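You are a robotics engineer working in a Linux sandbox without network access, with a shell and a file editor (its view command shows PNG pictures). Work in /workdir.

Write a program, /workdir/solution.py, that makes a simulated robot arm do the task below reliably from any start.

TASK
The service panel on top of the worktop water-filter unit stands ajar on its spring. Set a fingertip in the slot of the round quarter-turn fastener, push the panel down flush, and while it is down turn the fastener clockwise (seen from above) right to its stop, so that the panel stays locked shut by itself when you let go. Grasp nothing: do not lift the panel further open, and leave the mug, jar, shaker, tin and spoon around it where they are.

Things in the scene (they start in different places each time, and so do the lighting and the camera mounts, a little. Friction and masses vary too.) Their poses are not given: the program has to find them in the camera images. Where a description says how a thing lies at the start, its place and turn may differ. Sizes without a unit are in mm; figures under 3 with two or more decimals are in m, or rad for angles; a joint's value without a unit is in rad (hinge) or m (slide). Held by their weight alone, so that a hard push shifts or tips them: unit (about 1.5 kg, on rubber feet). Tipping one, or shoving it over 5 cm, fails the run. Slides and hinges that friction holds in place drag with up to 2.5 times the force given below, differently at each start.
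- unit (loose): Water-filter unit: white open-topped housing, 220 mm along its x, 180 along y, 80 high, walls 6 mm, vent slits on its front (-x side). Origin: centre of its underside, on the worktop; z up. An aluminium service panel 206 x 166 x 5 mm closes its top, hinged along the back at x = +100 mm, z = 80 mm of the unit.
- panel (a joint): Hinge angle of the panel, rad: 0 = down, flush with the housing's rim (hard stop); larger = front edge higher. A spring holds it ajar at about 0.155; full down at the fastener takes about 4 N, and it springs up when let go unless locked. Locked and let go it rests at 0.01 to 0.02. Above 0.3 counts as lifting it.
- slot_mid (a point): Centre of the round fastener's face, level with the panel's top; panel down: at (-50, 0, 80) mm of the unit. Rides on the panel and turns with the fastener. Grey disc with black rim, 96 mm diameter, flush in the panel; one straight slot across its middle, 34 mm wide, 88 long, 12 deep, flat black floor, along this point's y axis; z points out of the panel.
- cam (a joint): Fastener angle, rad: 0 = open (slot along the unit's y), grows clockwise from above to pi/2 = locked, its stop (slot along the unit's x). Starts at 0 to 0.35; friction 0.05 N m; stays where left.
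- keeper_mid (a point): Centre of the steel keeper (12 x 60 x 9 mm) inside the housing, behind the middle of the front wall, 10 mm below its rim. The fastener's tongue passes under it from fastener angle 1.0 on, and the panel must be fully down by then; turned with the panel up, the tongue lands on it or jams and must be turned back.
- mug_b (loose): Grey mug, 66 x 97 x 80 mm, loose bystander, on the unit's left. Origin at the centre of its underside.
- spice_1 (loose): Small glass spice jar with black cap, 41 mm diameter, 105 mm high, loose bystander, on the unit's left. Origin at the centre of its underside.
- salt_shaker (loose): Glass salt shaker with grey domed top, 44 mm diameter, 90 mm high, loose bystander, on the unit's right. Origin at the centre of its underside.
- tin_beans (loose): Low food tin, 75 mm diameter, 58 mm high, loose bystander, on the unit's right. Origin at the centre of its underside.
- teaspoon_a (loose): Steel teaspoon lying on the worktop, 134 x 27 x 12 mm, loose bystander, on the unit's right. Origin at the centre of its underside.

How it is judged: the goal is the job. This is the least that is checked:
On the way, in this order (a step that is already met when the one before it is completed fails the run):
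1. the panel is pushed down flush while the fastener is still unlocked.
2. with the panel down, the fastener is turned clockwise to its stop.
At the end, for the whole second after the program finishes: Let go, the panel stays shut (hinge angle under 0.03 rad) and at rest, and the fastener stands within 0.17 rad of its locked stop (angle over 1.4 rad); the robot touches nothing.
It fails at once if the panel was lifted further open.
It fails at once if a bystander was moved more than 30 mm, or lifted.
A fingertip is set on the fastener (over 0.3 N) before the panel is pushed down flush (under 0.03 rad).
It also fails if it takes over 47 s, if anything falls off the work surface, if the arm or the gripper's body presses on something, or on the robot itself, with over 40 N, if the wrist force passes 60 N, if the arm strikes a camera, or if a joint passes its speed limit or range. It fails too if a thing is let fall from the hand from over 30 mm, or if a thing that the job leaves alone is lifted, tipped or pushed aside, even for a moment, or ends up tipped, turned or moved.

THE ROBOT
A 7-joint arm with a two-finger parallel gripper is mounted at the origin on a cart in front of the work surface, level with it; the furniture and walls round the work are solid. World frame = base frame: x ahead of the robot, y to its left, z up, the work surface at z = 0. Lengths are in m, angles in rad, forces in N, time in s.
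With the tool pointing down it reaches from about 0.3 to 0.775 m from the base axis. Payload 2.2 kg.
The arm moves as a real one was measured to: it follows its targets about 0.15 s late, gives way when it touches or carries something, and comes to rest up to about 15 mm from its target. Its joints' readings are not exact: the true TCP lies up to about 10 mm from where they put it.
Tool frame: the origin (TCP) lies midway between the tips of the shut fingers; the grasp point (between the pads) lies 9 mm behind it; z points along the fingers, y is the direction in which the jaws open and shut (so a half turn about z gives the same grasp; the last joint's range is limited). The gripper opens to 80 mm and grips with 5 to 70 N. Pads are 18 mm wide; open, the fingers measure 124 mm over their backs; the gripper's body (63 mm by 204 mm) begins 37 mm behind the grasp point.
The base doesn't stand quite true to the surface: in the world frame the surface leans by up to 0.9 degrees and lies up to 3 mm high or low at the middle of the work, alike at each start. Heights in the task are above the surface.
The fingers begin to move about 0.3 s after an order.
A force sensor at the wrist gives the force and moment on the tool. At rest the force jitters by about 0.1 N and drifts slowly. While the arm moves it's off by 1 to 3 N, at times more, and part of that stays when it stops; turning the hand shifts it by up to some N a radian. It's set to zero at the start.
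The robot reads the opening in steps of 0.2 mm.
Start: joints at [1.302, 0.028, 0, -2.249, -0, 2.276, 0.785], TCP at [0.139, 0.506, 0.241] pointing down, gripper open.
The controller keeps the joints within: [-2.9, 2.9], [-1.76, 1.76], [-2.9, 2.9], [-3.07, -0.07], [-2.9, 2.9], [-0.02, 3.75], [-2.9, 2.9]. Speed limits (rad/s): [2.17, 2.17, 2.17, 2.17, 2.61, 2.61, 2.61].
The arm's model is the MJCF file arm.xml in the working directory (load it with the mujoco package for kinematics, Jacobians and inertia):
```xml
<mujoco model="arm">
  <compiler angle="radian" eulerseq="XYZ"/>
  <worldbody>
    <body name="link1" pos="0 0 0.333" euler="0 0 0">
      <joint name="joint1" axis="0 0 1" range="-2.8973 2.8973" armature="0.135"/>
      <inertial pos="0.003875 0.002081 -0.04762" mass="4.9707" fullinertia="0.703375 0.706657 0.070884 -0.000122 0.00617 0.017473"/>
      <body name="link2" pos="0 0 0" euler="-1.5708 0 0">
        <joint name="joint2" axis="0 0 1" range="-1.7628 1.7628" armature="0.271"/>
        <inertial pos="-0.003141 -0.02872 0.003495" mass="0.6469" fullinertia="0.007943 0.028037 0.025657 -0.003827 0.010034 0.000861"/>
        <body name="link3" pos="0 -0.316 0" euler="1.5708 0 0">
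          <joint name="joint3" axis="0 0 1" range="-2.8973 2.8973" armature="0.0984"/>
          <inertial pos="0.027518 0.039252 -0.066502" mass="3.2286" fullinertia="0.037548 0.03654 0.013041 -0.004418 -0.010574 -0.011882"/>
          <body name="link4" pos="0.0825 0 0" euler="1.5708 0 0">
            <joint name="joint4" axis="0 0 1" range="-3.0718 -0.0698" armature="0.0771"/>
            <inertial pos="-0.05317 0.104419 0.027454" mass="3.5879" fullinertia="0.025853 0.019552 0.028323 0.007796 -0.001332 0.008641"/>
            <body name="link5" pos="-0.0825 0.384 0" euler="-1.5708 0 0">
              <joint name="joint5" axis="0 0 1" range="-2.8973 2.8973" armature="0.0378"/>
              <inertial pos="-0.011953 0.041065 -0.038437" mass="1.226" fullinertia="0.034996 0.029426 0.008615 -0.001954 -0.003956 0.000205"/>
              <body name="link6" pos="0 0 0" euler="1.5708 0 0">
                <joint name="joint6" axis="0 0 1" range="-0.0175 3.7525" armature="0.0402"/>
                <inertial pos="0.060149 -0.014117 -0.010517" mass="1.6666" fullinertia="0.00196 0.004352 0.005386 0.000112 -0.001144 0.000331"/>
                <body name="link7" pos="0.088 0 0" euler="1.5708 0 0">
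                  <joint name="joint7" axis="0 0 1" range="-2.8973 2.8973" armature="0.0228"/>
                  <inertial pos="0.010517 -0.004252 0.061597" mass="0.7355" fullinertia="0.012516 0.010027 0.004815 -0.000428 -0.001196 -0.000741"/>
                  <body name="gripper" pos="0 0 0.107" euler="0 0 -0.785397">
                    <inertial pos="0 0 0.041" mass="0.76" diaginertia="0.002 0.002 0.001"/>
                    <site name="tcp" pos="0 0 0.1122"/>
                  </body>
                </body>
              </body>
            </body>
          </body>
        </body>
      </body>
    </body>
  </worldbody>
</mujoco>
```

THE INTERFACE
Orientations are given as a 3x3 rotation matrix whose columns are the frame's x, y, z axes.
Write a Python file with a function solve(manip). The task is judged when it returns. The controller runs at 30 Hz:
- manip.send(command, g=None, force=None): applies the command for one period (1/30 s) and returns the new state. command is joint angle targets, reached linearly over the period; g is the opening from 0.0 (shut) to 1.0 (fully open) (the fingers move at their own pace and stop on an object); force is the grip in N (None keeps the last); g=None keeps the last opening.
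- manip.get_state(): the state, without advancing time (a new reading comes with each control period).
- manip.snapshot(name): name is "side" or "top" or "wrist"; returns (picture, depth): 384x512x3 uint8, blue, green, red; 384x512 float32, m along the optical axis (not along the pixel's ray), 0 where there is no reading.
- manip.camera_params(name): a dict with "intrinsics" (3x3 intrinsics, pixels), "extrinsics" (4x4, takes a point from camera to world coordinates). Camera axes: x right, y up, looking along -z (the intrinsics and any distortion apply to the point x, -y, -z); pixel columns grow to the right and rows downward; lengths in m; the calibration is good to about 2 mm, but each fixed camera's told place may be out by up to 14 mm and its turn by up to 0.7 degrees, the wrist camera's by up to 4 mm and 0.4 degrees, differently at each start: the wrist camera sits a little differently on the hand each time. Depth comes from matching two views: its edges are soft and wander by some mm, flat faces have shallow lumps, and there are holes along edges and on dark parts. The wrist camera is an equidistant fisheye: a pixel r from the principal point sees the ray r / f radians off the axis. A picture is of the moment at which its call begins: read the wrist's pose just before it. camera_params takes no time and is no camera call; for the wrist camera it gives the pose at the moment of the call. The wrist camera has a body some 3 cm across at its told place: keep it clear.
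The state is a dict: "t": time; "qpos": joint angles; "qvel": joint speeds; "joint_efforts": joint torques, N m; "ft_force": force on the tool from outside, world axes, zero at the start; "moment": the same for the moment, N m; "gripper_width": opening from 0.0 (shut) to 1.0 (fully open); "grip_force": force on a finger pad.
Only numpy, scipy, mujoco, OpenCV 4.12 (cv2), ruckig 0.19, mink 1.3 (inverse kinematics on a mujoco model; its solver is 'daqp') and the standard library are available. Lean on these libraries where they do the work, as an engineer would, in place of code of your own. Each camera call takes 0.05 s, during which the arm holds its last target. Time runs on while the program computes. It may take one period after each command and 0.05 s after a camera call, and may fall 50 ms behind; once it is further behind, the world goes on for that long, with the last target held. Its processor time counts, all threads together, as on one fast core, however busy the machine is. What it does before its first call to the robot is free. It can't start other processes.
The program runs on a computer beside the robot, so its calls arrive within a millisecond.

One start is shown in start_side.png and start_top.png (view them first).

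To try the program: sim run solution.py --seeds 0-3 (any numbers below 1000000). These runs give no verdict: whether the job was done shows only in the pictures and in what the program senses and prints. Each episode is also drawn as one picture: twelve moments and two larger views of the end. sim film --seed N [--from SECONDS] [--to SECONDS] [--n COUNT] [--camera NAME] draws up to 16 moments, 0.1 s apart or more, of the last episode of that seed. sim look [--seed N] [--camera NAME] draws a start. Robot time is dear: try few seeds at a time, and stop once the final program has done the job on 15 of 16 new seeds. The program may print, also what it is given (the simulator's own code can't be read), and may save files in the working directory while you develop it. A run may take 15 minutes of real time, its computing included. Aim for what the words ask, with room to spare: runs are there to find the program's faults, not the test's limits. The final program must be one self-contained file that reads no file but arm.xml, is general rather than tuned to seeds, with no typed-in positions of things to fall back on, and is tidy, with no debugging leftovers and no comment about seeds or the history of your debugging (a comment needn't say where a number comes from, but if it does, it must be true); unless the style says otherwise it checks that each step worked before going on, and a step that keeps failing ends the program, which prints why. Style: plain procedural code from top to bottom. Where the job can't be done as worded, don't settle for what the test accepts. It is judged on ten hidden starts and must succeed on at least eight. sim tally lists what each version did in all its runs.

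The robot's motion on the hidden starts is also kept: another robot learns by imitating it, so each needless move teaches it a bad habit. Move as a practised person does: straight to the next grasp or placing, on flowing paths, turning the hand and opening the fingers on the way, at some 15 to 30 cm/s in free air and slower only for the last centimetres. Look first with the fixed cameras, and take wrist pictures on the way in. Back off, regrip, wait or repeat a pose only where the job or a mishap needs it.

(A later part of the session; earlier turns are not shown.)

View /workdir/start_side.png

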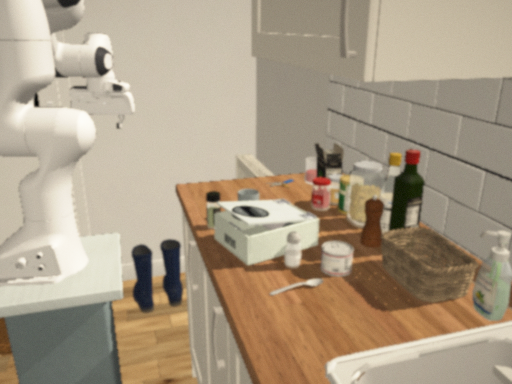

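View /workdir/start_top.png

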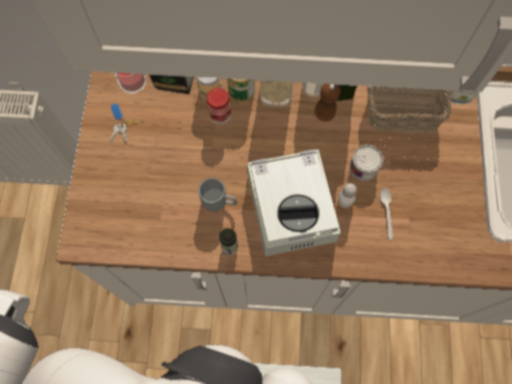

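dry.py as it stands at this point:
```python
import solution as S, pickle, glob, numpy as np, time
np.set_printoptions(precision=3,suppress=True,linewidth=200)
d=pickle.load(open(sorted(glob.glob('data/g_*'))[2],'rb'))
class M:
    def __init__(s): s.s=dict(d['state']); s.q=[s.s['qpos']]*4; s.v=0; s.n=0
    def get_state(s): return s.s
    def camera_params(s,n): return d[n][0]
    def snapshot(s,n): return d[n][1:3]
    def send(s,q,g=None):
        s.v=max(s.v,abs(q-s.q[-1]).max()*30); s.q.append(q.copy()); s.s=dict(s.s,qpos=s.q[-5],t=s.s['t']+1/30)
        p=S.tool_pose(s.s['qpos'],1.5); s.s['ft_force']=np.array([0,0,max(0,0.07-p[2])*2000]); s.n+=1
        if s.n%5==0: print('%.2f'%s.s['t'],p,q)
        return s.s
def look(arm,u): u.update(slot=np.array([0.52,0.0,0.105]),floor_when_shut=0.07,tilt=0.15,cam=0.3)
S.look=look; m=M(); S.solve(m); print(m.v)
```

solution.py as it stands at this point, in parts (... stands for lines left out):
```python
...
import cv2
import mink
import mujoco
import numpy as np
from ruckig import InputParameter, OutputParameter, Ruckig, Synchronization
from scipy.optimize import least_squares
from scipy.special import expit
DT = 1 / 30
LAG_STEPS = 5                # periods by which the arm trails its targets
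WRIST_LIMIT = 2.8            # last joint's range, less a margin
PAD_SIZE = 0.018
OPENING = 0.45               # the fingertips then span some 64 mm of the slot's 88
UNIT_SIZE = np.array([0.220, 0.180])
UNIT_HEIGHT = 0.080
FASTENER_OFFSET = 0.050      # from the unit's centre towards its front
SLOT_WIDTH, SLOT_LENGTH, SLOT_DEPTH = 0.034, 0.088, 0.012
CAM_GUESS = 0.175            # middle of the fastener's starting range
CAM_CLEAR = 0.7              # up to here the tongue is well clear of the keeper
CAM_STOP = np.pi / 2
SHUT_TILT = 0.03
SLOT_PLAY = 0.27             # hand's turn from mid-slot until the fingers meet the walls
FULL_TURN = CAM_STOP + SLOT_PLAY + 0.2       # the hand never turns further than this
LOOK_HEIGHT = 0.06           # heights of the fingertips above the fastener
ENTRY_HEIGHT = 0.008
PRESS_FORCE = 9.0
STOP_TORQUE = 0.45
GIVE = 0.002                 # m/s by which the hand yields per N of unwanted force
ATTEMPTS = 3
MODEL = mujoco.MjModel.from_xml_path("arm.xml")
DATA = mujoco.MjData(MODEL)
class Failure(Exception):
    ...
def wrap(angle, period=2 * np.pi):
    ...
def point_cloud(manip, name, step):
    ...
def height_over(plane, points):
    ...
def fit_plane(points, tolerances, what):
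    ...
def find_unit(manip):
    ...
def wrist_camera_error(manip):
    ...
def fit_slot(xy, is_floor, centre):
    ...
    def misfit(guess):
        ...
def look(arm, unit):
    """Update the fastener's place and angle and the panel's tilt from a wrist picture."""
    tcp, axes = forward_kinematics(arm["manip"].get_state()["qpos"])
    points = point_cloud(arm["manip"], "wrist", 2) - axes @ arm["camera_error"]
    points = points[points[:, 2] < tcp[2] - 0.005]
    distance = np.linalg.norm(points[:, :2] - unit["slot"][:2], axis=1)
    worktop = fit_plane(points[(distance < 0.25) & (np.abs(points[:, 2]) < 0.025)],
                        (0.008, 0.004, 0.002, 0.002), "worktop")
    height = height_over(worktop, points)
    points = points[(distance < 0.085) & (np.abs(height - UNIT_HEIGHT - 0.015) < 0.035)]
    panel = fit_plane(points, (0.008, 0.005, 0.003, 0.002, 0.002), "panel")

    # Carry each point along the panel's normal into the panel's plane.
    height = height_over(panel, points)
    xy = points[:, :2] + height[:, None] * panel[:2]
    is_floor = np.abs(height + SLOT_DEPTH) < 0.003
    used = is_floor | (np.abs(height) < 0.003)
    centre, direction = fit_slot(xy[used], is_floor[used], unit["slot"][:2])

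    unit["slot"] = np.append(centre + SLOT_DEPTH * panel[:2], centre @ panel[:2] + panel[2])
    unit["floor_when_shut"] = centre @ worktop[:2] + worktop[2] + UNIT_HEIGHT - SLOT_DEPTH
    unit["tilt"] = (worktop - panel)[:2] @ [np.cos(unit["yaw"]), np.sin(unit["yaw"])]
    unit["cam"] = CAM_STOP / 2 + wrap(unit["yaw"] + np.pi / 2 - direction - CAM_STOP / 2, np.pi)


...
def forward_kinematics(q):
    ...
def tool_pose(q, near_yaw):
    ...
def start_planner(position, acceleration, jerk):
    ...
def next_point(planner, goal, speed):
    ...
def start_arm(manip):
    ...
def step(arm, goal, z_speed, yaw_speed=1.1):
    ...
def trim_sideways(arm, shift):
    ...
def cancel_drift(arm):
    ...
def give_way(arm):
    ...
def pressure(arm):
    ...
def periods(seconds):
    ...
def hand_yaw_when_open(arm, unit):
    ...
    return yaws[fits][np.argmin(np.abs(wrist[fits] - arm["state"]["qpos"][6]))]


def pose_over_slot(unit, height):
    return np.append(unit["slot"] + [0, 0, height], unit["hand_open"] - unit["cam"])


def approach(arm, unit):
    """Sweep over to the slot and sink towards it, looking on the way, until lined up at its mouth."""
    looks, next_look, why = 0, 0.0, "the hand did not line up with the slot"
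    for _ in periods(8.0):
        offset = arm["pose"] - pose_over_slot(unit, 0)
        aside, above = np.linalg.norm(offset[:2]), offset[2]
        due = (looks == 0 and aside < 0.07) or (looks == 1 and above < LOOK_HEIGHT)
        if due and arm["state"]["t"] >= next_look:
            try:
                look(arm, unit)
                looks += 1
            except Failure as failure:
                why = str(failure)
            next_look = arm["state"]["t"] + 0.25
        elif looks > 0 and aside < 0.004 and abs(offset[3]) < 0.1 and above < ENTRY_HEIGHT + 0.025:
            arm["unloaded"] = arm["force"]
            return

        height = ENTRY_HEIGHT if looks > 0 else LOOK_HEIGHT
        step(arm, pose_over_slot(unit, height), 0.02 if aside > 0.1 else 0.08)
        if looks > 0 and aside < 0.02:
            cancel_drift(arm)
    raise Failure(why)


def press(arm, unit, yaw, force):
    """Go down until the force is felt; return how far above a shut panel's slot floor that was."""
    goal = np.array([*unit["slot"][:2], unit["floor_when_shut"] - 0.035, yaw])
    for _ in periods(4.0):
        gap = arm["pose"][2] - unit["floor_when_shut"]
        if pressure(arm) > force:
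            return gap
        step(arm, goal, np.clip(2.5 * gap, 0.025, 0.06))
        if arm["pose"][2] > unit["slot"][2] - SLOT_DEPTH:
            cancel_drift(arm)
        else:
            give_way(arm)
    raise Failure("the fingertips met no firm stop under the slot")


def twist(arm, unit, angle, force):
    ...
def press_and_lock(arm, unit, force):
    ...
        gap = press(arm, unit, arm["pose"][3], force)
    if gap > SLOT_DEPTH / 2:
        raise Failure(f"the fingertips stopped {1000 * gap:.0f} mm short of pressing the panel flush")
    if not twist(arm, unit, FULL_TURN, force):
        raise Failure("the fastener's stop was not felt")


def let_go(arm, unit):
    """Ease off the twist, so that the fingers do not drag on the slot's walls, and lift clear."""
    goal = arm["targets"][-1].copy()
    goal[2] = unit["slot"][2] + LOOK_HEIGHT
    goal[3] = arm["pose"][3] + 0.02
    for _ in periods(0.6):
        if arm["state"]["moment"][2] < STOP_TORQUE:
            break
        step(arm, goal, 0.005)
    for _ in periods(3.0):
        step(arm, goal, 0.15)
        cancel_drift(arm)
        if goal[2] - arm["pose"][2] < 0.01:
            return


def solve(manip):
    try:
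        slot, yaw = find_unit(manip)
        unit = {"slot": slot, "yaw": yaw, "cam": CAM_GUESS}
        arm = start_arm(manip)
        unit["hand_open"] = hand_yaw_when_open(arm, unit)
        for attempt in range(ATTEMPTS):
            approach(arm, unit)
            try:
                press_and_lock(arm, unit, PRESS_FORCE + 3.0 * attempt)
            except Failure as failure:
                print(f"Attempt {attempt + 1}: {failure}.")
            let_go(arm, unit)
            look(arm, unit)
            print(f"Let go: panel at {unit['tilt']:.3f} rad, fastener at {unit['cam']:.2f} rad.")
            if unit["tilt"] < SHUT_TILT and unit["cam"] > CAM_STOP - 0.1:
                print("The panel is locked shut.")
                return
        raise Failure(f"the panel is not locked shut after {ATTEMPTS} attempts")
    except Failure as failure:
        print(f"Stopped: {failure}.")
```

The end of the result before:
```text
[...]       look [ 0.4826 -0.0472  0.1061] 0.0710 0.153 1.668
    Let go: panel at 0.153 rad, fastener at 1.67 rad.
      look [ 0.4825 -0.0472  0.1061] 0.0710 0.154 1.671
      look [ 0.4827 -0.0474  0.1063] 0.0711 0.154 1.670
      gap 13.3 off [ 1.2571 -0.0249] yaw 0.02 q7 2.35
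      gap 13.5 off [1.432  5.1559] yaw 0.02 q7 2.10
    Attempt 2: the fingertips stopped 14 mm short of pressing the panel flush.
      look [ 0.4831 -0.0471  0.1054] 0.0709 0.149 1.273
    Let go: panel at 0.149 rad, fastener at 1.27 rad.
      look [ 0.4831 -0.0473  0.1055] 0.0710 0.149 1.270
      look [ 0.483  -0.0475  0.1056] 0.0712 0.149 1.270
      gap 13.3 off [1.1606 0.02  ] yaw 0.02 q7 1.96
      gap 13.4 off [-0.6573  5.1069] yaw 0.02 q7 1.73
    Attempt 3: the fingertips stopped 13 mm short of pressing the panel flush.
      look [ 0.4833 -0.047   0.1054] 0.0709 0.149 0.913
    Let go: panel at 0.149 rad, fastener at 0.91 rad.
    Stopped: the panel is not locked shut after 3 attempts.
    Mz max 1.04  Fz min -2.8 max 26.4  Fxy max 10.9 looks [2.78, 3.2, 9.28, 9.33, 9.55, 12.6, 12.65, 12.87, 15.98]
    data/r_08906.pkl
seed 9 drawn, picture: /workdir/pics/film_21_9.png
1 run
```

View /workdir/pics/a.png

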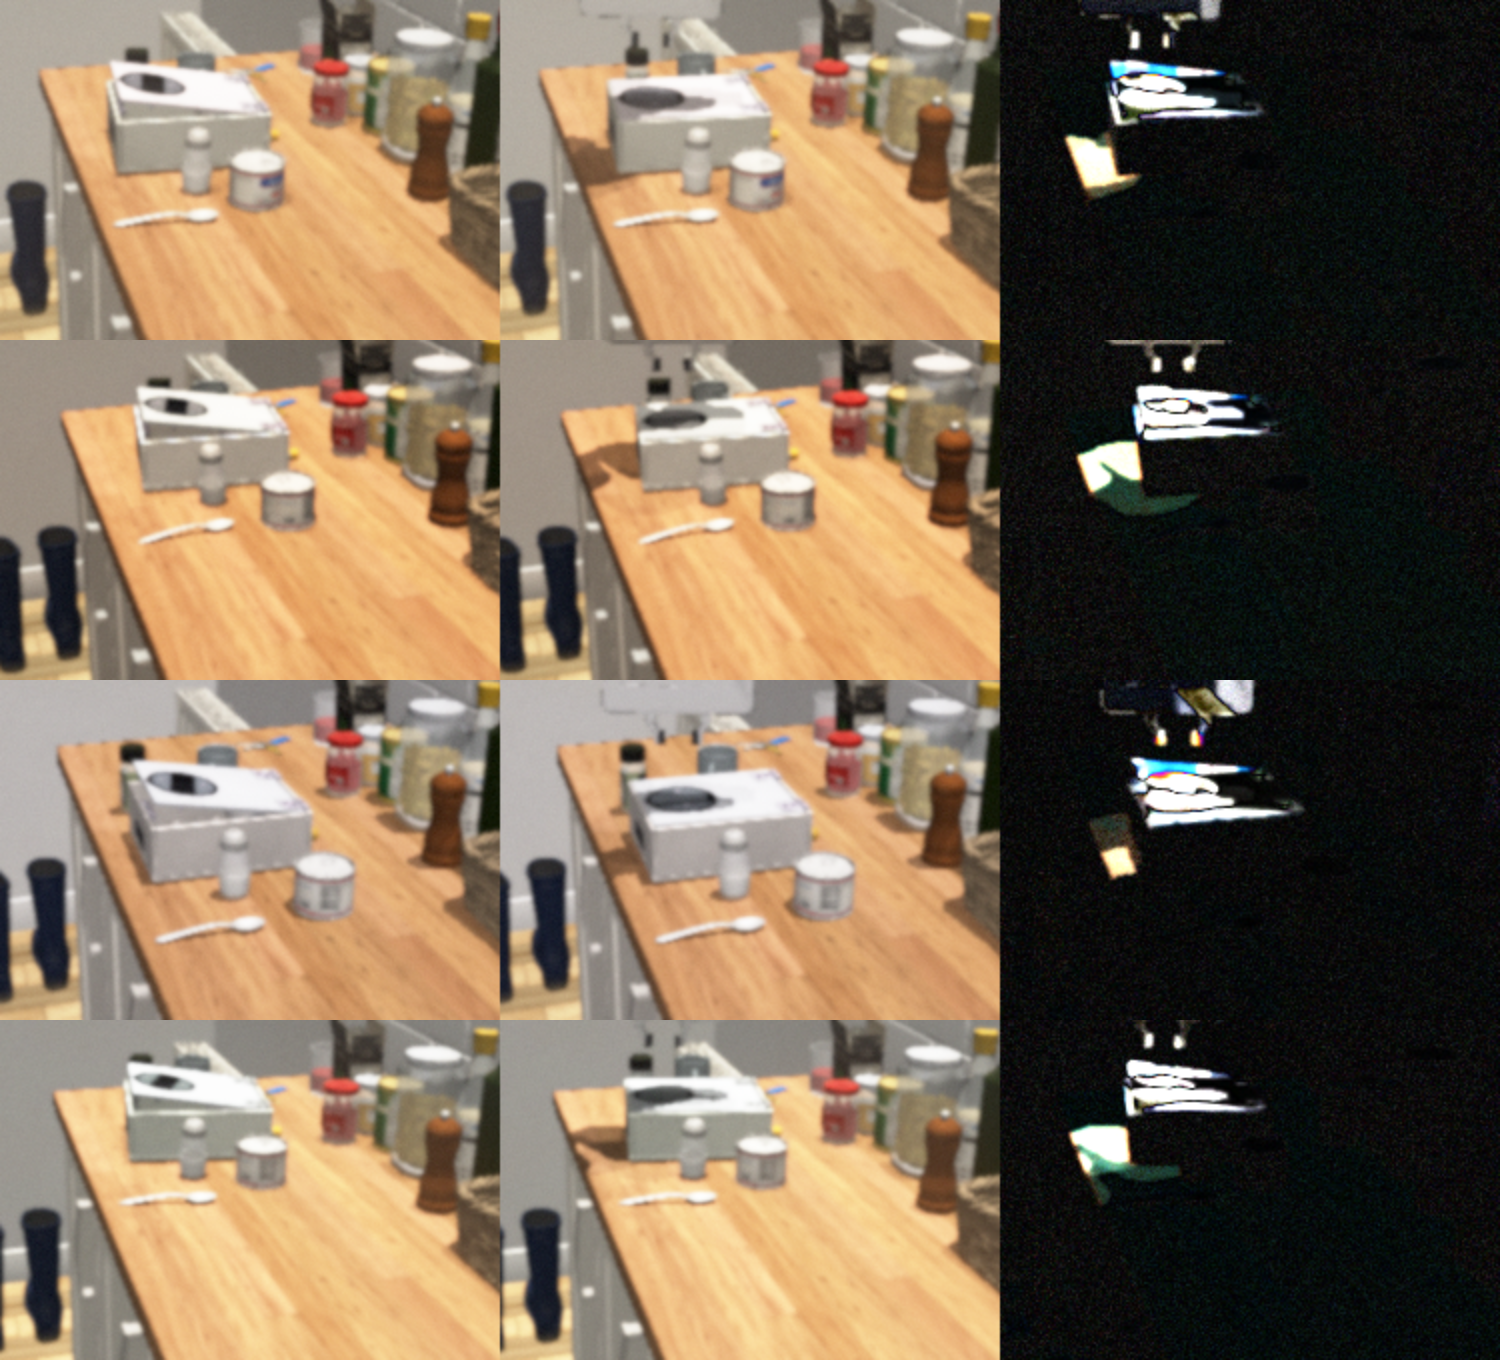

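```bash
cd /workdir; python3 - <<'E'
s=open('solution.py').read()
a=s.index('def press(arm'); b=s.index('def let_go')
s=s[:a]+'''def turn_back(arm, unit):
    """With the fingertips only just down in the slot, swing the tongue back off the keeper."""
    goal = pose_over_slot(unit, -SLOT_DEPTH)
    for _ in periods(0.8):
        step(arm, goal, 0.06)
    goal[3] = unit["hand_open"] - (CAM_CLEAR - SLOT_PLAY)
    for _ in periods(3.0):
        if arm["state"]["moment"][2] < -STOP_TORQUE:
            break
        if abs(arm["pose"][3] - goal[3]) < 0.05:
            unit["cam"] = CAM_CLEAR
            return
        step(arm, goal, 0.06, 0.7)
        give_way(arm)
    raise Failure("the fastener would not turn back")


def press_flush(arm, unit, force):
    """Go down into the slot until the force is felt, and check that the panel is then flush."""
    goal = pose_over_slot(unit, 0)
    goal[2] = unit["floor_when_shut"] - 0.035
    for _ in periods(4.0):
        gap = arm["pose"][2] - unit["floor_when_shut"]
        if pressure(arm) > force:
            if gap > SLOT_DEPTH / 2:
                raise Failure(f"the fingertips stopped {1000 * gap:.0f} mm short of pressing the panel flush")
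            return
        step(arm, goal, np.clip(2.5 * gap, 0.025, 0.06))
        if arm["pose"][2] > unit["slot"][2] - SLOT_DEPTH:
            cancel_drift(arm)
        else:
            give_way(arm)
    raise Failure("the fingertips met no firm stop under the slot")


def turn_to_stop(arm, unit, force):
    """Twist clockwise, holding the panel down with the force, until the fastener resists."""
    goal = arm["targets"][-1].copy()
    goal[3] = unit["hand_open"] - FULL_TURN
    deepest = goal[2] - 0.012
    for _ in periods(5.0):
        if arm["state"]["moment"][2] > STOP_TORQUE:
            if unit["hand_open"] - arm["pose"][3] < CAM_STOP - 0.1:
                raise Failure("the fastener jammed before its stop")
            return
        to_stop = CAM_STOP + SLOT_PLAY - (unit["hand_open"] - arm["targets"][-1][3])
        goal[2] = max(goal[2] + GIVE * DT * (pressure(arm) - force), deepest)
        step(arm, goal, 0.025, np.clip(5.0 * to_stop, 0.18, 1.0))
        give_way(arm)
    raise Failure("the fastener's stop was not felt")


'''+s[b:]
s=s.replace('''            approach(arm, unit)
            try:
                press_and_lock(arm, unit, PRESS_FORCE + 3.0 * attempt)
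''','''            force = PRESS_FORCE + 2.0 * attempt
            approach(arm, unit)
            try:
                if unit["tilt"] > SHUT_TILT and unit["cam"] > CAM_CLEAR:
                    turn_back(arm, unit)
                press_flush(arm, unit, force)
                turn_to_stop(arm, unit, force)
''')
open('solution.py','w').write(s)
t=open('tail.txt').read()
a=t.index('_press=press');b=t.index('class _Log')
t=t[:a]+'''_press=press_flush
def press_flush(arm,unit,force):
    _press(arm,unit,force); print('  gap %.1f'%((arm['pose'][2]-unit['floor_when_shut'])*1000))
'''+t[b:]
open('tail.txt','w').write(t)
E
python3 dry.py | tail -2
cat solution.py tail.txt > f2.py; cat >> f2.py <<'E'
_pl=press_flush; _n=[0]
def press_flush(arm,unit,force):
    _n[0]+=1
    if _n[0]>1: return _pl(arm,unit,force)
    goal=np.array([*unit['slot'][:2],unit['floor_when_shut']+0.018,unit['hand_open']-unit['cam']])
    for _ in periods(1.5): step(arm,goal,0.05)
    goal[3]=unit['hand_open']-1.7
    for _ in periods(3): step(arm,goal,0.05,0.6)
    raise Failure('injected')
E
sim run f2.py --seeds 9; cat solution.py
```

```text
Stopped: the panel is not locked shut after 3 attempts.
1.2511677252245978
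seed 9: ran (18.58 s)
  peaks (forces smoothed over 0.04 s; joint_speed as a share of its limit): {'wrist_N': 21.71, 'joint_speed': 0.39}
  printed:
      look [ 0.4823 -0.0489  0.1085] 0.0728 0.158 0.341
      look [ 0.4827 -0.0489  0.1071] 0.0713 0.158 0.334
    Attempt 1: injected.
      look [ 0.4818 -0.0489  0.1065] 0.0709 0.157 1.405
    Let go: panel at 0.157 rad, fastener at 1.40 rad.
      look [ 0.4818 -0.0491  0.1065] 0.0710 0.156 1.402
      look [ 0.4819 -0.0492  0.1067] 0.0712 0.156 1.404
      gap -1.0
      look [ 0.4822 -0.0494  0.0854] 0.0711 0.013 1.590
    Let go: panel at 0.013 rad, fastener at 1.59 rad.
    The panel is locked shut.
    Mz max 0.88  Fz min -2.9 max 21.4  Fxy max 10.8 looks [2.78, 3.2, 8.95, 9.0, 9.22, 17.03]
    data/r_08906.pkl
seed 9 drawn, picture: /workdir/pics/film_22_9.png
1 run
"""Press the filter unit's service panel shut and lock its quarter-turn fastener.

The fingertips, a little apart, stand in the slot like the blade of a screwdriver.
A pose is (x, y, z, yaw) of the TCP, with the tool pointing down.
"""
import cv2
import mink
import mujoco
import numpy as np
from ruckig import InputParameter, OutputParameter, Ruckig, Synchronization
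from scipy.optimize import least_squares
from scipy.special import expit

DT = 1 / 30
LAG_STEPS = 5                # periods by which the arm trails its targets
WRIST_LIMIT = 2.8            # last joint's range, less a margin
PAD_SIZE = 0.018
OPENING = 0.45               # the fingertips then span some 64 mm of the slot's 88

UNIT_SIZE = np.array([0.220, 0.180])
UNIT_HEIGHT = 0.080
FASTENER_OFFSET = 0.050      # from the unit's centre towards its front
SLOT_WIDTH, SLOT_LENGTH, SLOT_DEPTH = 0.034, 0.088, 0.012
CAM_GUESS = 0.175            # middle of the fastener's starting range
CAM_CLEAR = 0.7              # up to here the tongue is well clear of the keeper
CAM_STOP = np.pi / 2
SHUT_TILT = 0.03
SLOT_PLAY = 0.27             # hand's turn from mid-slot until the fingers meet the walls
FULL_TURN = CAM_STOP + SLOT_PLAY + 0.2       # the hand never turns further than this

LOOK_HEIGHT = 0.06           # heights of the fingertips above the fastener
ENTRY_HEIGHT = 0.008
PRESS_FORCE = 9.0
STOP_TORQUE = 0.45
GIVE = 0.002                 # m/s by which the hand yields per N of unwanted force
ATTEMPTS = 3

MODEL = mujoco.MjModel.from_xml_path("arm.xml")
DATA = mujoco.MjData(MODEL)


class Failure(Exception):
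    """A step did not work; the message says why."""


# ---------------------------------------------------------------- seeing

def wrap(angle, period=2 * np.pi):
    return (angle + period / 2) % period - period / 2


def point_cloud(manip, name, step):
    """Take a picture and return every step-th depth pixel as a world point."""
    camera = manip.camera_params(name)
    depth = manip.snapshot(name)[1][::step, ::step]
    k, pose = camera["intrinsics"], camera["extrinsics"]
    rows, cols = np.nonzero(depth > 0)
    x, y = (cols * step - k[0, 2]) / k[0, 0], (rows * step - k[1, 2]) / k[1, 1]
    if name == "wrist":
        off_axis = np.hypot(x, y) + 1e-9
        stretch = np.tan(off_axis) / off_axis
        x, y = x * stretch, y * stretch
    rays = np.column_stack([x, -y, -np.ones_like(x)])
    return (rays * depth[rows, cols, None]) @ pose[:3, :3].T + pose[:3, 3]


def height_over(plane, points):
    return points[..., 2] - points[..., :2] @ plane[:2] - plane[2]


def fit_plane(points, tolerances, what):
    """Fit z = a x + b y + c, shedding outliers at each of the tolerances in turn."""
    points = points[::1 + len(points) // 3000]
    inliers = points
    for tolerance in tolerances:
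        if len(inliers) < 100:
            raise Failure(f"too little of the {what} is in view")
        terms = np.column_stack([inliers[:, :2], np.ones(len(inliers))])
        plane = np.linalg.lstsq(terms, inliers[:, 2], rcond=None)[0]
        inliers = points[np.abs(height_over(plane, points)) < tolerance]
    return plane


def find_unit(manip):
    """Rough centre of the fastener and yaw of the unit, from the top camera."""
    points = point_cloud(manip, "top", 1)
    points = points[(points[:, 0] > 0.2) & (np.hypot(points[:, 0], points[:, 1]) < 0.9)]
    worktop = fit_plane(points[np.abs(points[:, 2]) < 0.04], (0.02, 0.01, 0.005, 0.005), "worktop")
    points[:, 2] = height_over(worktop, points)
    points = points[(points[:, 2] > UNIT_HEIGHT - 0.015) & (points[:, 2] < UNIT_HEIGHT + 0.05)]
    if len(points) == 0:
        raise Failure("nothing as high as the unit stands on the worktop")

    # In a plan of 4 mm cells, keep only patches much wider than any bystander.
    cells = ((points[:, :2] - points[:, :2].min(0)) / 0.004).astype(int) + 15
    plan = np.zeros(cells.max(0) + 16, np.uint8)
    plan[cells[:, 0], cells[:, 1]] = 1
    plan = cv2.morphologyEx(plan, cv2.MORPH_CLOSE, np.ones((3, 3), np.uint8))
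    outlines = cv2.findContours(plan, cv2.RETR_EXTERNAL, cv2.CHAIN_APPROX_SIMPLE)[0]
    cv2.drawContours(plan, outlines, -1, 1, cv2.FILLED)
    plan = cv2.morphologyEx(plan, cv2.MORPH_OPEN, cv2.getStructuringElement(cv2.MORPH_ELLIPSE, (21, 21)))
    count, labels = cv2.connectedComponents(plan)

    for label in range(1, count):
        patch = points[labels[cells[:, 0], cells[:, 1]] == label]
        centre, size, degrees = cv2.minAreaRect(patch[:, :2].astype(np.float32))
        if np.abs(np.sort(size)[::-1] - UNIT_SIZE).max() > 0.03:
            continue
        panel = fit_plane(patch, (0.01, 0.005, 0.004, 0.004), "panel")
        if not 0.08 < np.hypot(panel[0], panel[1]) < 0.25:
            continue
        yaw = np.radians(degrees) + (0 if size[0] > size[1] else np.pi / 2)
        downhill = np.arctan2(-panel[1], -panel[0])      # the panel falls towards its hinge
        yaw = wrap(downhill + wrap(yaw - downhill, np.pi))
        xy = centre - FASTENER_OFFSET * np.array([np.cos(yaw), np.sin(yaw)])
        return np.append(xy, xy @ panel[:2] + panel[2]), yaw
    raise Failure("the top camera shows no unit with its panel ajar")


def wrist_camera_error(manip):
    """How far from their true place the wrist camera sees the finger pads, in the tool frame."""
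    state = manip.get_state()
    tcp, axes = forward_kinematics(state["qpos"])
    x, y, z = ((point_cloud(manip, "wrist", 1) - tcp) @ axes).T
    from_pad = np.abs(y) - 0.04 * state["gripper_width"]
    near = (np.abs(x) < 0.02) & (np.abs(from_pad) < 0.012) & (np.abs(z + PAD_SIZE / 2) < 0.016)
    x, y, z, from_pad = x[near], y[near], z[near], from_pad[near]
    low = z > -0.012
    faces = low & (np.abs(x) < 0.004) & (np.abs(from_pad) < 0.005)
    parts = [x[low & (x > 0.004)], y[faces & (y > 0)], y[faces & (y < 0)],
             z[~low & (np.abs(x) < 0.004) & (from_pad < 0.006)]]
    if min(map(len, parts)) < 10:
        return np.zeros(3)
    side, left_face, right_face, upper_edge = map(np.median, parts)
    error = [side - PAD_SIZE / 2, (left_face + right_face) / 2, upper_edge + PAD_SIZE]
    return np.clip(error, -0.005, 0.005)


def fit_slot(xy, is_floor, centre):
    """Centre and direction of the outline that holds the floor points and no others."""
    for radius in (0.065, 0.05, 0.05):
        floor = xy[is_floor & (np.linalg.norm(xy - centre, axis=1) < radius)]
        if len(floor) < 100:
            raise Failure("the wrist camera does not show the slot")
        centre = floor.mean(0)
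    along = np.linalg.eigh(np.cov(floor.T))[1][:, 1]
    near = np.linalg.norm(xy - centre, axis=1) < SLOT_LENGTH / 2 + 0.01
    xy, is_floor = xy[near], is_floor[near]

    def misfit(guess):
        offset = xy - guess[:2]
        across = offset @ [-np.sin(guess[2]), np.cos(guess[2])]
        inside = np.minimum(SLOT_WIDTH / 2 - np.abs(across), SLOT_LENGTH / 2 - np.hypot(*offset.T))
        return expit(inside / 0.001) - is_floor

    fit = least_squares(misfit, [*centre, np.arctan2(along[1], along[0])],
                        x_scale=[0.001, 0.001, 0.03], ftol=1e-3, max_nfev=12)
    if np.sum(np.abs(fit.fun) > 0.5) > 0.2 * is_floor.sum():
        raise Failure("what the wrist camera shows does not fit the slot")
    return fit.x[:2], fit.x[2]


def look(arm, unit):
    """Update the fastener's place and angle and the panel's tilt from a wrist picture."""
    tcp, axes = forward_kinematics(arm["manip"].get_state()["qpos"])
    points = point_cloud(arm["manip"], "wrist", 2) - axes @ arm["camera_error"]
    points = points[points[:, 2] < tcp[2] - 0.005]
    distance = np.linalg.norm(points[:, :2] - unit["slot"][:2], axis=1)
    worktop = fit_plane(points[(distance < 0.25) & (np.abs(points[:, 2]) < 0.025)],
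                        (0.008, 0.004, 0.002, 0.002), "worktop")
    height = height_over(worktop, points)
    points = points[(distance < 0.085) & (np.abs(height - UNIT_HEIGHT - 0.015) < 0.035)]
    panel = fit_plane(points, (0.008, 0.005, 0.003, 0.002, 0.002), "panel")

    # Carry each point along the panel's normal into the panel's plane.
    height = height_over(panel, points)
    xy = points[:, :2] + height[:, None] * panel[:2]
    is_floor = np.abs(height + SLOT_DEPTH) < 0.003
    used = is_floor | (np.abs(height) < 0.003)
    centre, direction = fit_slot(xy[used], is_floor[used], unit["slot"][:2])

    unit["slot"] = np.append(centre + SLOT_DEPTH * panel[:2], centre @ panel[:2] + panel[2])
    unit["floor_when_shut"] = centre @ worktop[:2] + worktop[2] + UNIT_HEIGHT - SLOT_DEPTH
    unit["tilt"] = (worktop - panel)[:2] @ [np.cos(unit["yaw"]), np.sin(unit["yaw"])]
    unit["cam"] = CAM_STOP / 2 + wrap(unit["yaw"] + np.pi / 2 - direction - CAM_STOP / 2, np.pi)


# ---------------------------------------------------------------- moving

def forward_kinematics(q):
    DATA.qpos[:] = q
    mujoco.mj_kinematics(MODEL, DATA)
    return DATA.site("tcp").xpos.copy(), DATA.site("tcp").xmat.reshape(3, 3).copy()


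def tool_pose(q, near_yaw):
    tcp, axes = forward_kinematics(q)
    return np.append(tcp, near_yaw + wrap(np.arctan2(axes[1, 0], axes[0, 0]) - near_yaw))


def start_planner(position, acceleration, jerk):
    plan = InputParameter(len(position))
    plan.current_position = position
    plan.max_acceleration = acceleration
    plan.max_jerk = jerk
    plan.synchronization = Synchronization.Phase
    return Ruckig(len(position), DT), plan, OutputParameter(len(position))


def next_point(planner, goal, speed):
    ruckig, plan, planned = planner
    plan.target_position = goal
    plan.max_velocity = speed
    ruckig.update(plan, planned)
    planned.pass_to_input(plan)
    return planned.new_position


def start_arm(manip):
    """Everything that is kept from one control period to the next."""
    state = manip.get_state()
    q = state["qpos"]
    pose = tool_pose(q, q[0] - q[6] + np.pi / 4)
    elbow_up = mink.PostureTask(MODEL, cost=[0, 0, 0.05, 0, 0, 0, 0])
    elbow_up.set_target(q)
    return {"manip": manip, "state": state, "pose": pose, "force": state["ft_force"],
            "targets": [pose] * LAG_STEPS, "trim": np.zeros(4),
            "level_planner": start_planner(pose[[0, 1, 3]], [0.6, 0.6, 4.0], [4.0, 4.0, 200.0]),
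            "height_planner": start_planner(pose[[2]], [0.5], [20.0]),
            "joints": mink.Configuration(MODEL, q),
            "tasks": [mink.FrameTask("tcp", "site", 1.0, 1.0), elbow_up],
            "camera_error": wrist_camera_error(manip)}


def step(arm, goal, z_speed, yaw_speed=1.1):
    """Move for one period towards the goal pose, carrying on smoothly from the last one."""
    x, y, yaw = next_point(arm["level_planner"], goal[[0, 1, 3]], [0.22, 0.22, yaw_speed])
    z, = next_point(arm["height_planner"], goal[[2]], [z_speed])
    arm["targets"] = arm["targets"][1:] + [np.array([x, y, z, yaw])]

    target = arm["targets"][-1] + arm["trim"]
    turn = mink.SO3.from_rpy_radians(np.pi, 0.0, target[3])
    arm["tasks"][0].set_target(mink.SE3.from_rotation_and_translation(turn, target[:3]))
    for _ in range(2):
        arm["joints"].integrate_inplace(mink.solve_ik(arm["joints"], arm["tasks"], 1.0, "daqp", 1e-6), 1.0)
    arm["state"] = arm["manip"].send(arm["joints"].q, g=OPENING)
    arm["pose"] = tool_pose(arm["state"]["qpos"], yaw)
    arm["force"] = 0.7 * arm["force"] + 0.3 * arm["state"]["ft_force"]


def trim_sideways(arm, shift):
    arm["trim"][:2] = np.clip(arm["trim"][:2] + shift, -0.015, 0.015)


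def cancel_drift(arm):
    """In free air: take out the sideways error that joint friction leaves."""
    trim_sideways(arm, 3.0 * DT * (arm["targets"][0] - arm["pose"])[:2])


def give_way(arm):
    """In contact: yield to sideways load, so as not to shove the unit."""
    load = (arm["force"] - arm["unloaded"])[:2]
    trim_sideways(arm, GIVE * DT * (load - np.clip(load, -1.5, 1.5)))


def pressure(arm):
    return arm["force"][2] - arm["unloaded"][2]


def periods(seconds):
    return range(round(seconds / DT))


# ---------------------------------------------------------------- the job

def hand_yaw_when_open(arm, unit):
    """Hand yaw that matches the open slot and leaves the last joint room for the whole turn."""
    bearing = np.arctan2(unit["slot"][1], unit["slot"][0])
    yaws = unit["yaw"] + np.pi * np.arange(-2, 3)
    wrist = bearing - yaws + np.pi / 4
    fits = (wrist > -WRIST_LIMIT) & (wrist + FULL_TURN < WRIST_LIMIT)
    return yaws[fits][np.argmin(np.abs(wrist[fits] - arm["state"]["qpos"][6]))]


def pose_over_slot(unit, height):
    return np.append(unit["slot"] + [0, 0, height], unit["hand_open"] - unit["cam"])


def approach(arm, unit):
    """Sweep over to the slot and sink towards it, looking on the way, until lined up at its mouth."""
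    looks, next_look, why = 0, 0.0, "the hand did not line up with the slot"
    for _ in periods(8.0):
        offset = arm["pose"] - pose_over_slot(unit, 0)
        aside, above = np.linalg.norm(offset[:2]), offset[2]
        due = (looks == 0 and aside < 0.07) or (looks == 1 and above < LOOK_HEIGHT)
        if due and arm["state"]["t"] >= next_look:
            try:
                look(arm, unit)
                looks += 1
            except Failure as failure:
                why = str(failure)
            next_look = arm["state"]["t"] + 0.25
        elif looks > 0 and aside < 0.004 and abs(offset[3]) < 0.1 and above < ENTRY_HEIGHT + 0.025:
            arm["unloaded"] = arm["force"]
            return

        height = ENTRY_HEIGHT if looks > 0 else LOOK_HEIGHT
        step(arm, pose_over_slot(unit, height), 0.02 if aside > 0.1 else 0.08)
        if looks > 0 and aside < 0.02:
            cancel_drift(arm)
    raise Failure(why)


def turn_back(arm, unit):
    """With the fingertips only just down in the slot, swing the tongue back off the keeper."""
    goal = pose_over_slot(unit, -SLOT_DEPTH)
    for _ in periods(0.8):
        step(arm, goal, 0.06)
    goal[3] = unit["hand_open"] - (CAM_CLEAR - SLOT_PLAY)
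    for _ in periods(3.0):
        if arm["state"]["moment"][2] < -STOP_TORQUE:
            break
        if abs(arm["pose"][3] - goal[3]) < 0.05:
            unit["cam"] = CAM_CLEAR
            return
        step(arm, goal, 0.06, 0.7)
        give_way(arm)
    raise Failure("the fastener would not turn back")


def press_flush(arm, unit, force):
    """Go down into the slot until the force is felt, and check that the panel is then flush."""
    goal = pose_over_slot(unit, 0)
    goal[2] = unit["floor_when_shut"] - 0.035
    for _ in periods(4.0):
        gap = arm["pose"][2] - unit["floor_when_shut"]
        if pressure(arm) > force:
            if gap > SLOT_DEPTH / 2:
                raise Failure(f"the fingertips stopped {1000 * gap:.0f} mm short of pressing the panel flush")
            return
        step(arm, goal, np.clip(2.5 * gap, 0.025, 0.06))
        if arm["pose"][2] > unit["slot"][2] - SLOT_DEPTH:
            cancel_drift(arm)
        else:
            give_way(arm)
    raise Failure("the fingertips met no firm stop under the slot")


def turn_to_stop(arm, unit, force):
    """Twist clockwise, holding the panel down with the force, until the fastener resists."""
    goal = arm["targets"][-1].copy()
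    goal[3] = unit["hand_open"] - FULL_TURN
    deepest = goal[2] - 0.012
    for _ in periods(5.0):
        if arm["state"]["moment"][2] > STOP_TORQUE:
            if unit["hand_open"] - arm["pose"][3] < CAM_STOP - 0.1:
                raise Failure("the fastener jammed before its stop")
            return
        to_stop = CAM_STOP + SLOT_PLAY - (unit["hand_open"] - arm["targets"][-1][3])
        goal[2] = max(goal[2] + GIVE * DT * (pressure(arm) - force), deepest)
        step(arm, goal, 0.025, np.clip(5.0 * to_stop, 0.18, 1.0))
        give_way(arm)
    raise Failure("the fastener's stop was not felt")


def let_go(arm, unit):
    """Ease off the twist, so that the fingers do not drag on the slot's walls, and lift clear."""
    goal = arm["targets"][-1].copy()
    goal[2] = unit["slot"][2] + LOOK_HEIGHT
    goal[3] = arm["pose"][3] + 0.02
    for _ in periods(0.6):
        if arm["state"]["moment"][2] < STOP_TORQUE:
            break
        step(arm, goal, 0.005)
    for _ in periods(3.0):
        step(arm, goal, 0.15)
        cancel_drift(arm)
        if goal[2] - arm["pose"][2] < 0.01:
            return


def solve(manip):
    try:
        slot, yaw = find_unit(manip)
        unit = {"slot": slot, "yaw": yaw, "cam": CAM_GUESS}
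        arm = start_arm(manip)
        unit["hand_open"] = hand_yaw_when_open(arm, unit)
        for attempt in range(ATTEMPTS):
            force = PRESS_FORCE + 2.0 * attempt
            approach(arm, unit)
            try:
                if unit["tilt"] > SHUT_TILT and unit["cam"] > CAM_CLEAR:
                    turn_back(arm, unit)
                press_flush(arm, unit, force)
                turn_to_stop(arm, unit, force)
            except Failure as failure:
                print(f"Attempt {attempt + 1}: {failure}.")
            let_go(arm, unit)
            look(arm, unit)
            print(f"Let go: panel at {unit['tilt']:.3f} rad, fastener at {unit['cam']:.2f} rad.")
            if unit["tilt"] < SHUT_TILT and unit["cam"] > CAM_STOP - 0.1:
                print("The panel is locked shut.")
                return
        raise Failure(f"the panel is not locked shut after {ATTEMPTS} attempts")
    except Failure as failure:
        print(f"Stopped: {failure}.")
```

```bash
cd /workdir; python3 - <<'E'
s=open('solution.py').read()
s=s.replace('def point_cloud(manip, name, step):','def point_cloud(manip, name, stride):').replace("every step-th","every stride-th").replace("[::step, ::step]","[::stride, ::stride]").replace("cols * step","cols * stride").replace("rows * step","rows * stride")
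s=s.replace("        return np.zeros(3)\n","        return np.zeros(3)       # pads too dark to read: go by the told calibration\n")
s=s.replace('''    """Everything that is kept from one control period to the next."""''','''    """Gather everything that is kept from one control period to the next."""''')
open('solution.py','w').write(s)
E
cat > fuzz.py <<'E'
import solution as S, numpy as np, io, contextlib
rng=np.random.default_rng(0); bad=0; vm=0; q7=0
for n in range(250):
    slot=np.array([rng.uniform(.44,.54),rng.uniform(-.12,.28),.103]); yaw=rng.uniform(-.5,.5); cam=rng.uniform(0,.35); err=rng.uniform(-.025,.025,3)*[1,1,.1]
    class M:
        def __init__(s):
            s.s=dict(t=0,qpos=np.array([1.302,.032,0,-2.248,0,2.276,.785]),ft_force=np.zeros(3),moment=np.zeros(3)); s.q=[s.s['qpos']]*5; s.turned=False
        def get_state(s): return s.s
        def send(s,q,g=None):
            global vm,q7
            vm=max(vm,(abs(q-s.q[-1])*30/np.array([2.17]*4+[2.61]*3)).max()); q7=max(q7,abs(q[6])); s.q.append(q.copy()); q=s.q[-5]
            p=S.tool_pose(q,U['hand_open']-.8); mz=max(0,U['hand_open']-p[3]-1.85)*20; s.turned|=mz>0
            s.s=dict(t=s.s['t']+1/30,qpos=q,ft_force=np.array([0,0,max(0,.069-p[2])*1500])+rng.normal(0,.7,3),moment=np.array([0,0,mz])); return s.s
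    m=M(); S.find_unit=lambda _:(slot+err,yaw); S.wrist_camera_error=lambda _:np.zeros(3)
    if n==0: h=S.hand_yaw_when_open
    def hy(a,u):
        global U; U=u; return h(a,u)
    S.hand_yaw_when_open=hy
    S.look=lambda a,u:u.update(slot=slot+rng.normal(0,.0005,3),floor_when_shut=.069,tilt=.013 if m.turned else .155,cam=1.57 if m.turned else cam+rng.normal(0,.005))
    o=io.StringIO()
    try:
        with contextlib.redirect_stdout(o): S.solve(m)
    except Exception as e: print(n,repr(e)[:200])
    if o.getvalue().count('\n')!=2 or 'is locked' not in o.getvalue(): bad+=1; print(n,o.getvalue())
print(bad,vm,q7)
E
python3 fuzz.py && sim run solution.py --seeds 100-107
```

```text
0 0.6777627199203194 2.6761848705611984
seed 100: ran (9.57 s)
  peaks (forces smoothed over 0.04 s; joint_speed as a share of its limit): {'wrist_N': 18.65, 'joint_speed': 0.53}
  printed:
    Let go: panel at 0.014 rad, fastener at 1.60 rad.
    The panel is locked shut.
seed 101: ran (10.08 s)
  peaks (forces smoothed over 0.04 s; joint_speed as a share of its limit): {'wrist_N': 19.51, 'joint_speed': 0.55}
  printed:
    Let go: panel at 0.014 rad, fastener at 1.58 rad.
    The panel is locked shut.
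seed 102: ran (9.48 s)
  peaks (forces smoothed over 0.04 s; joint_speed as a share of its limit): {'wrist_N': 17.68, 'joint_speed': 0.57}
  printed:
    Let go: panel at 0.013 rad, fastener at 1.59 rad.
    The panel is locked shut.
seed 103: ran (10.25 s)
  peaks (forces smoothed over 0.04 s; joint_speed as a share of its limit): {'wrist_N': 18.33, 'joint_speed': 0.39}
  printed:
    Let go: panel at 0.014 rad, fastener at 1.61 rad.
    The panel is locked shut.
seed 104: ran (9.25 s)
  peaks (forces smoothed over 0.04 s; joint_speed as a share of its limit): {'wrist_N': 18.37, 'joint_speed': 0.58}
  printed:
    Let go: panel at 0.014 rad, fastener at 1.60 rad.
    The panel is locked shut.
seed 105: ran (9.75 s)
  peaks (forces smoothed over 0.04 s; joint_speed as a share of its limit): {'wrist_N': 18.66, 'joint_speed': 0.62}
  printed:
    Let go: panel at 0.013 rad, fastener at 1.58 rad.
    The panel is locked shut.
seed 106: ran (10.45 s)
  peaks (forces smoothed over 0.04 s; joint_speed as a share of its limit): {'wrist_N': 17.53, 'joint_speed': 0.39}
  printed:
    Let go: panel at 0.014 rad, fastener at 1.58 rad.
    The panel is locked shut.
seed 107: ran (10.22 s)
  peaks (forces smoothed over 0.04 s; joint_speed as a share of its limit): {'wrist_N': 19.21, 'joint_speed': 0.58}
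  printed:
    Let go: panel at 0.014 rad, fastener at 1.57 rad.
    The panel is locked shut.
seed 100 drawn, picture: /workdir/pics/film_30_100.png
seed 101 drawn, picture: /workdir/pics/film_30_101.png
seed 102 drawn, picture: /workdir/pics/film_30_102.png
seed 103 drawn, picture: /workdir/pics/film_30_103.png
seed 104 drawn, picture: /workdir/pics/film_30_104.png
seed 105 drawn, picture: /workdir/pics/film_30_105.png
seed 106 drawn, picture: /workdir/pics/film_30_106.png
seed 107 drawn, picture: /workdir/pics/film_30_107.png
8 run
```

```bash
cd /workdir; sim run solution.py --seeds 108-115 | grep -v drawn; python3 - <<'E'
import cv2,glob,numpy as np
ims=[cv2.resize(cv2.imread(glob.glob('pics/film_*_%d.png'%s)[0])[675:],None,fx=.5,fy=.5,interpolation=cv2.INTER_AREA) for s in range(100,116)]
ims+= [ims[0]*0]*2
cv2.imwrite('pics/a.png',np.vstack([np.hstack(ims[i:i+3]) for i in range(0,18,3)]))
E
sim film --seed 105 --from 1.5 --to 8.5 --n 16 --camera side; sim tally
```

View /workdir/pics/a.png

```text
seed 108: ran (10.32 s)
  peaks (forces smoothed over 0.04 s; joint_speed as a share of its limit): {'wrist_N': 19.64, 'joint_speed': 0.58}
  printed:
    Let go: panel at 0.013 rad, fastener at 1.61 rad.
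    The panel is locked shut.
seed 109: ran (9.45 s)
  peaks (forces smoothed over 0.04 s; joint_speed as a share of its limit): {'wrist_N': 18.79, 'joint_speed': 0.62}
  printed:
    Let go: panel at 0.013 rad, fastener at 1.57 rad.
    The panel is locked shut.
seed 110: ran (10.23 s)
  peaks (forces smoothed over 0.04 s; joint_speed as a share of its limit): {'wrist_N': 18.57, 'joint_speed': 0.53}
  printed:
    Let go: panel at 0.013 rad, fastener at 1.58 rad.
    The panel is locked shut.
seed 111: ran (10.62 s)
  peaks (forces smoothed over 0.04 s; joint_speed as a share of its limit): {'wrist_N': 16.52, 'joint_speed': 0.38}
  printed:
    Let go: panel at 0.014 rad, fastener at 1.59 rad.
    The panel is locked shut.
seed 112: ran (9.32 s)
  peaks (forces smoothed over 0.04 s; joint_speed as a share of its limit): {'wrist_N': 18.34, 'joint_speed': 0.59}
  printed:
    Let go: panel at 0.013 rad, fastener at 1.60 rad.
    The panel is locked shut.
seed 113: ran (10.08 s)
  peaks (forces smoothed over 0.04 s; joint_speed as a share of its limit): {'wrist_N': 19.53, 'joint_speed': 0.39}
  printed:
    Let go: panel at 0.014 rad, fastener at 1.57 rad.
    The panel is locked shut.
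seed 114: ran (10.52 s)
  peaks (forces smoothed over 0.04 s; joint_speed as a share of its limit): {'wrist_N': 19.75, 'joint_speed': 0.39}
  printed:
    Let go: panel at 0.014 rad, fastener at 1.58 rad.
    The panel is locked shut.
seed 115: ran (10.42 s)
  peaks (forces smoothed over 0.04 s; joint_speed as a share of its limit): {'wrist_N': 19.16, 'joint_speed': 0.39}
  printed:
    Let go: panel at 0.014 rad, fastener at 1.60 rad.
    The panel is locked shut.
8 run
picture: /workdir/pics/part_0_105.png
version 1, grab.py: 6 runs, on seeds 0-5; peak wrist force 0 N, highest fall 0 mm, largest shift of a thing to be left alone 0 mm
version 2, exp1.py: 2 runs, on seeds 0-1; peak wrist force 2 N, highest fall 0 mm, largest shift of a thing to be left alone 0 mm
version 3, dev.py: 2 runs, on seeds 0-1; peak wrist force 61 N, highest fall 0 mm, largest shift of a thing to be left alone 0 mm
version 4, dev.py: 2 runs, on seeds 0-1; peak wrist force 17 N, highest fall 0 mm, largest shift of a thing to be left alone 0 mm
version 5, dev.py: 3 runs, on seeds 1-3; peak wrist force 20 N, highest fall 0 mm, largest shift of a thing to be left alone 0 mm
version 6, dev.py: 4 runs, on seeds 4-7; peak wrist force 20 N, highest fall 0 mm, largest shift of a thing to be left alone 0 mm
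version 7, f1.py: 1 runs, on seeds 8; peak wrist force 20 N, highest fall 0 mm, largest shift of a thing to be left alone 0 mm
version 8, f2.py: 1 runs, on seeds 9; peak wrist force 26 N, highest fall 0 mm, largest shift of a thing to be left alone 0 mm
version 9, f2.py: 1 runs, on seeds 9; peak wrist force 22 N, highest fall 0 mm, largest shift of a thing to be left alone 0 mm
version 10, solution.py as it stands: 16 runs, on seeds 100-115; peak wrist force 20 N, highest fall 0 mm, largest shift of a thing to be left alone 0 mm
```

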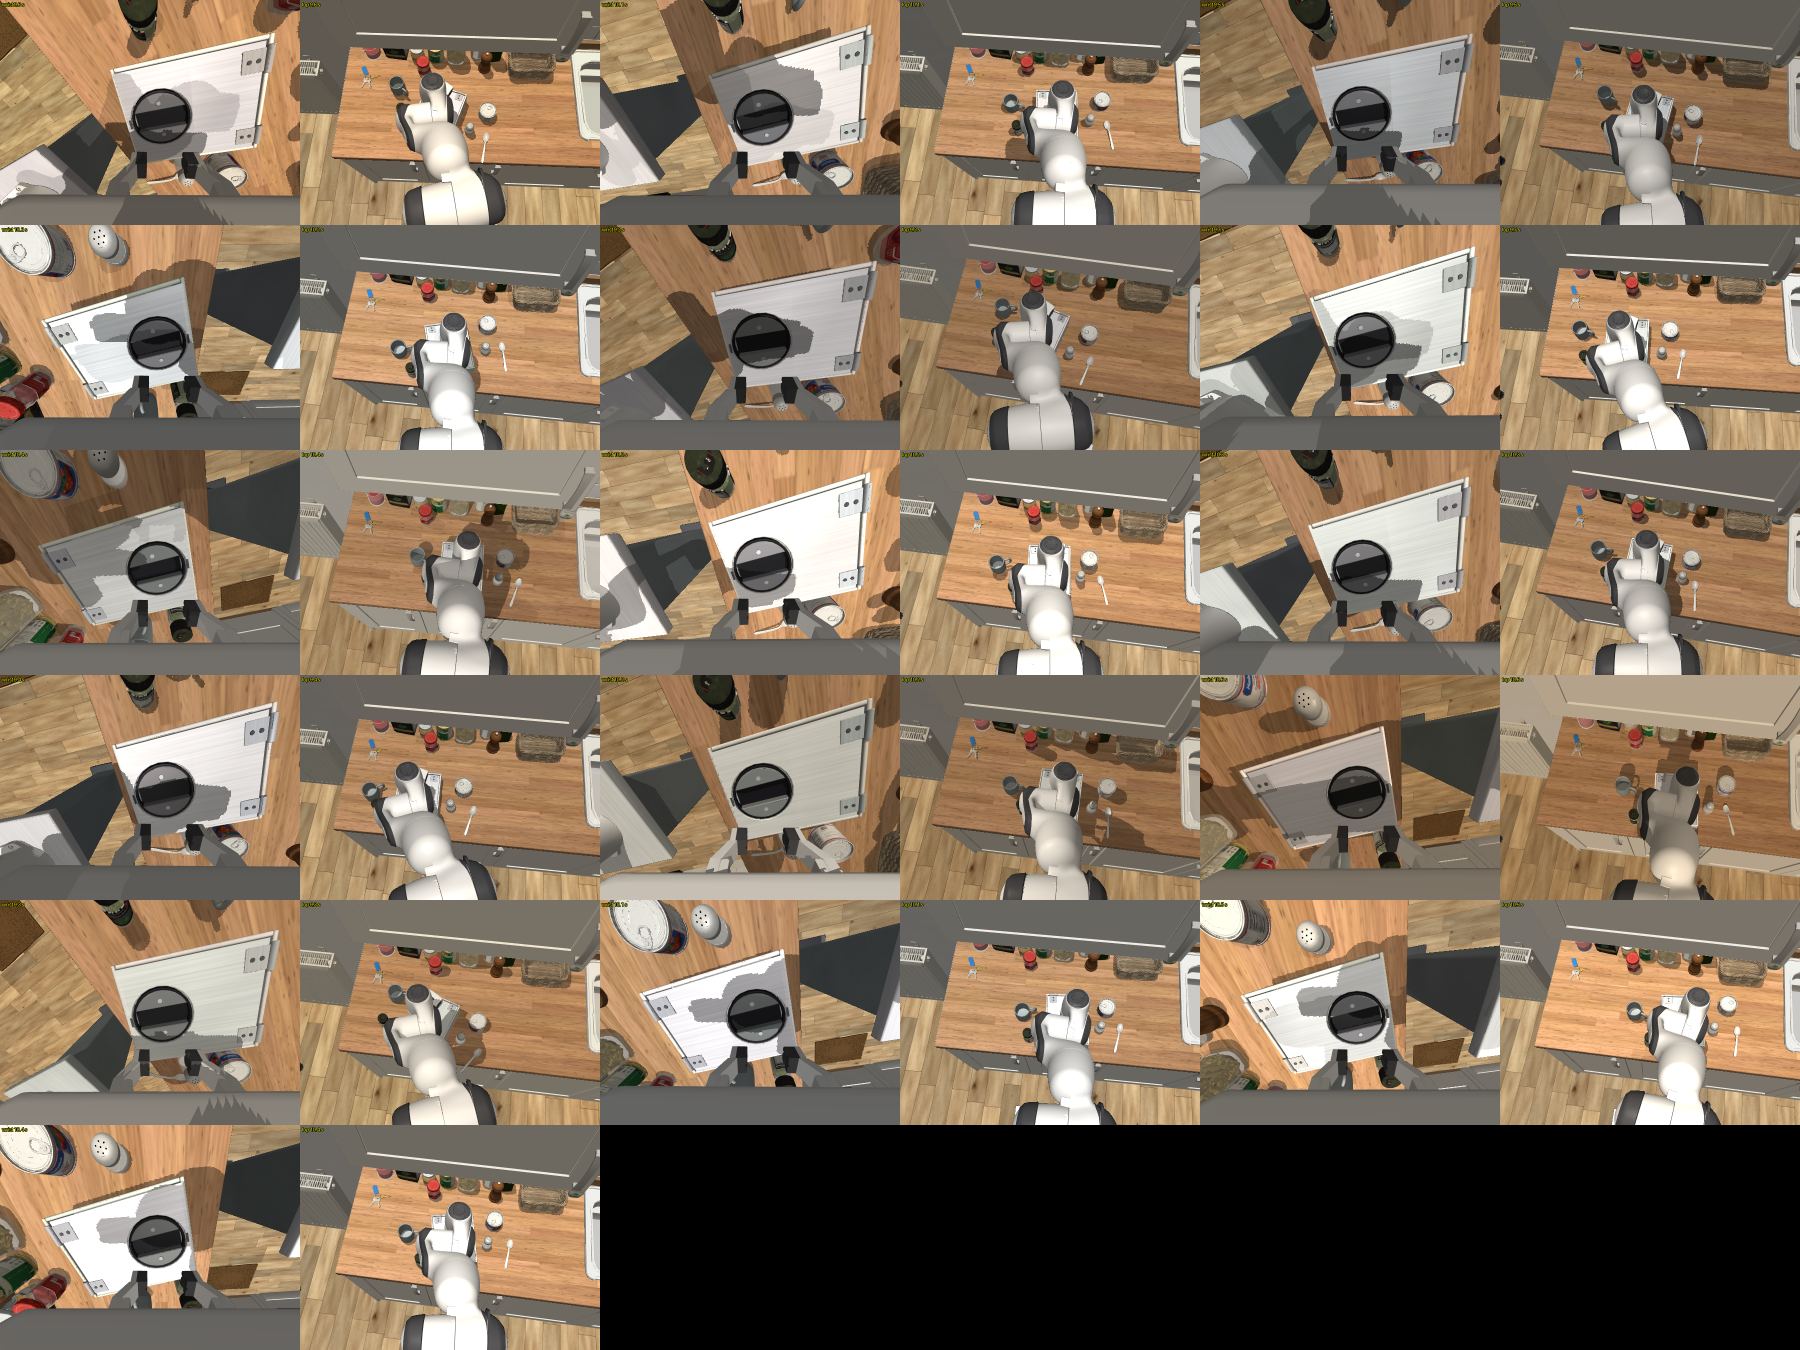

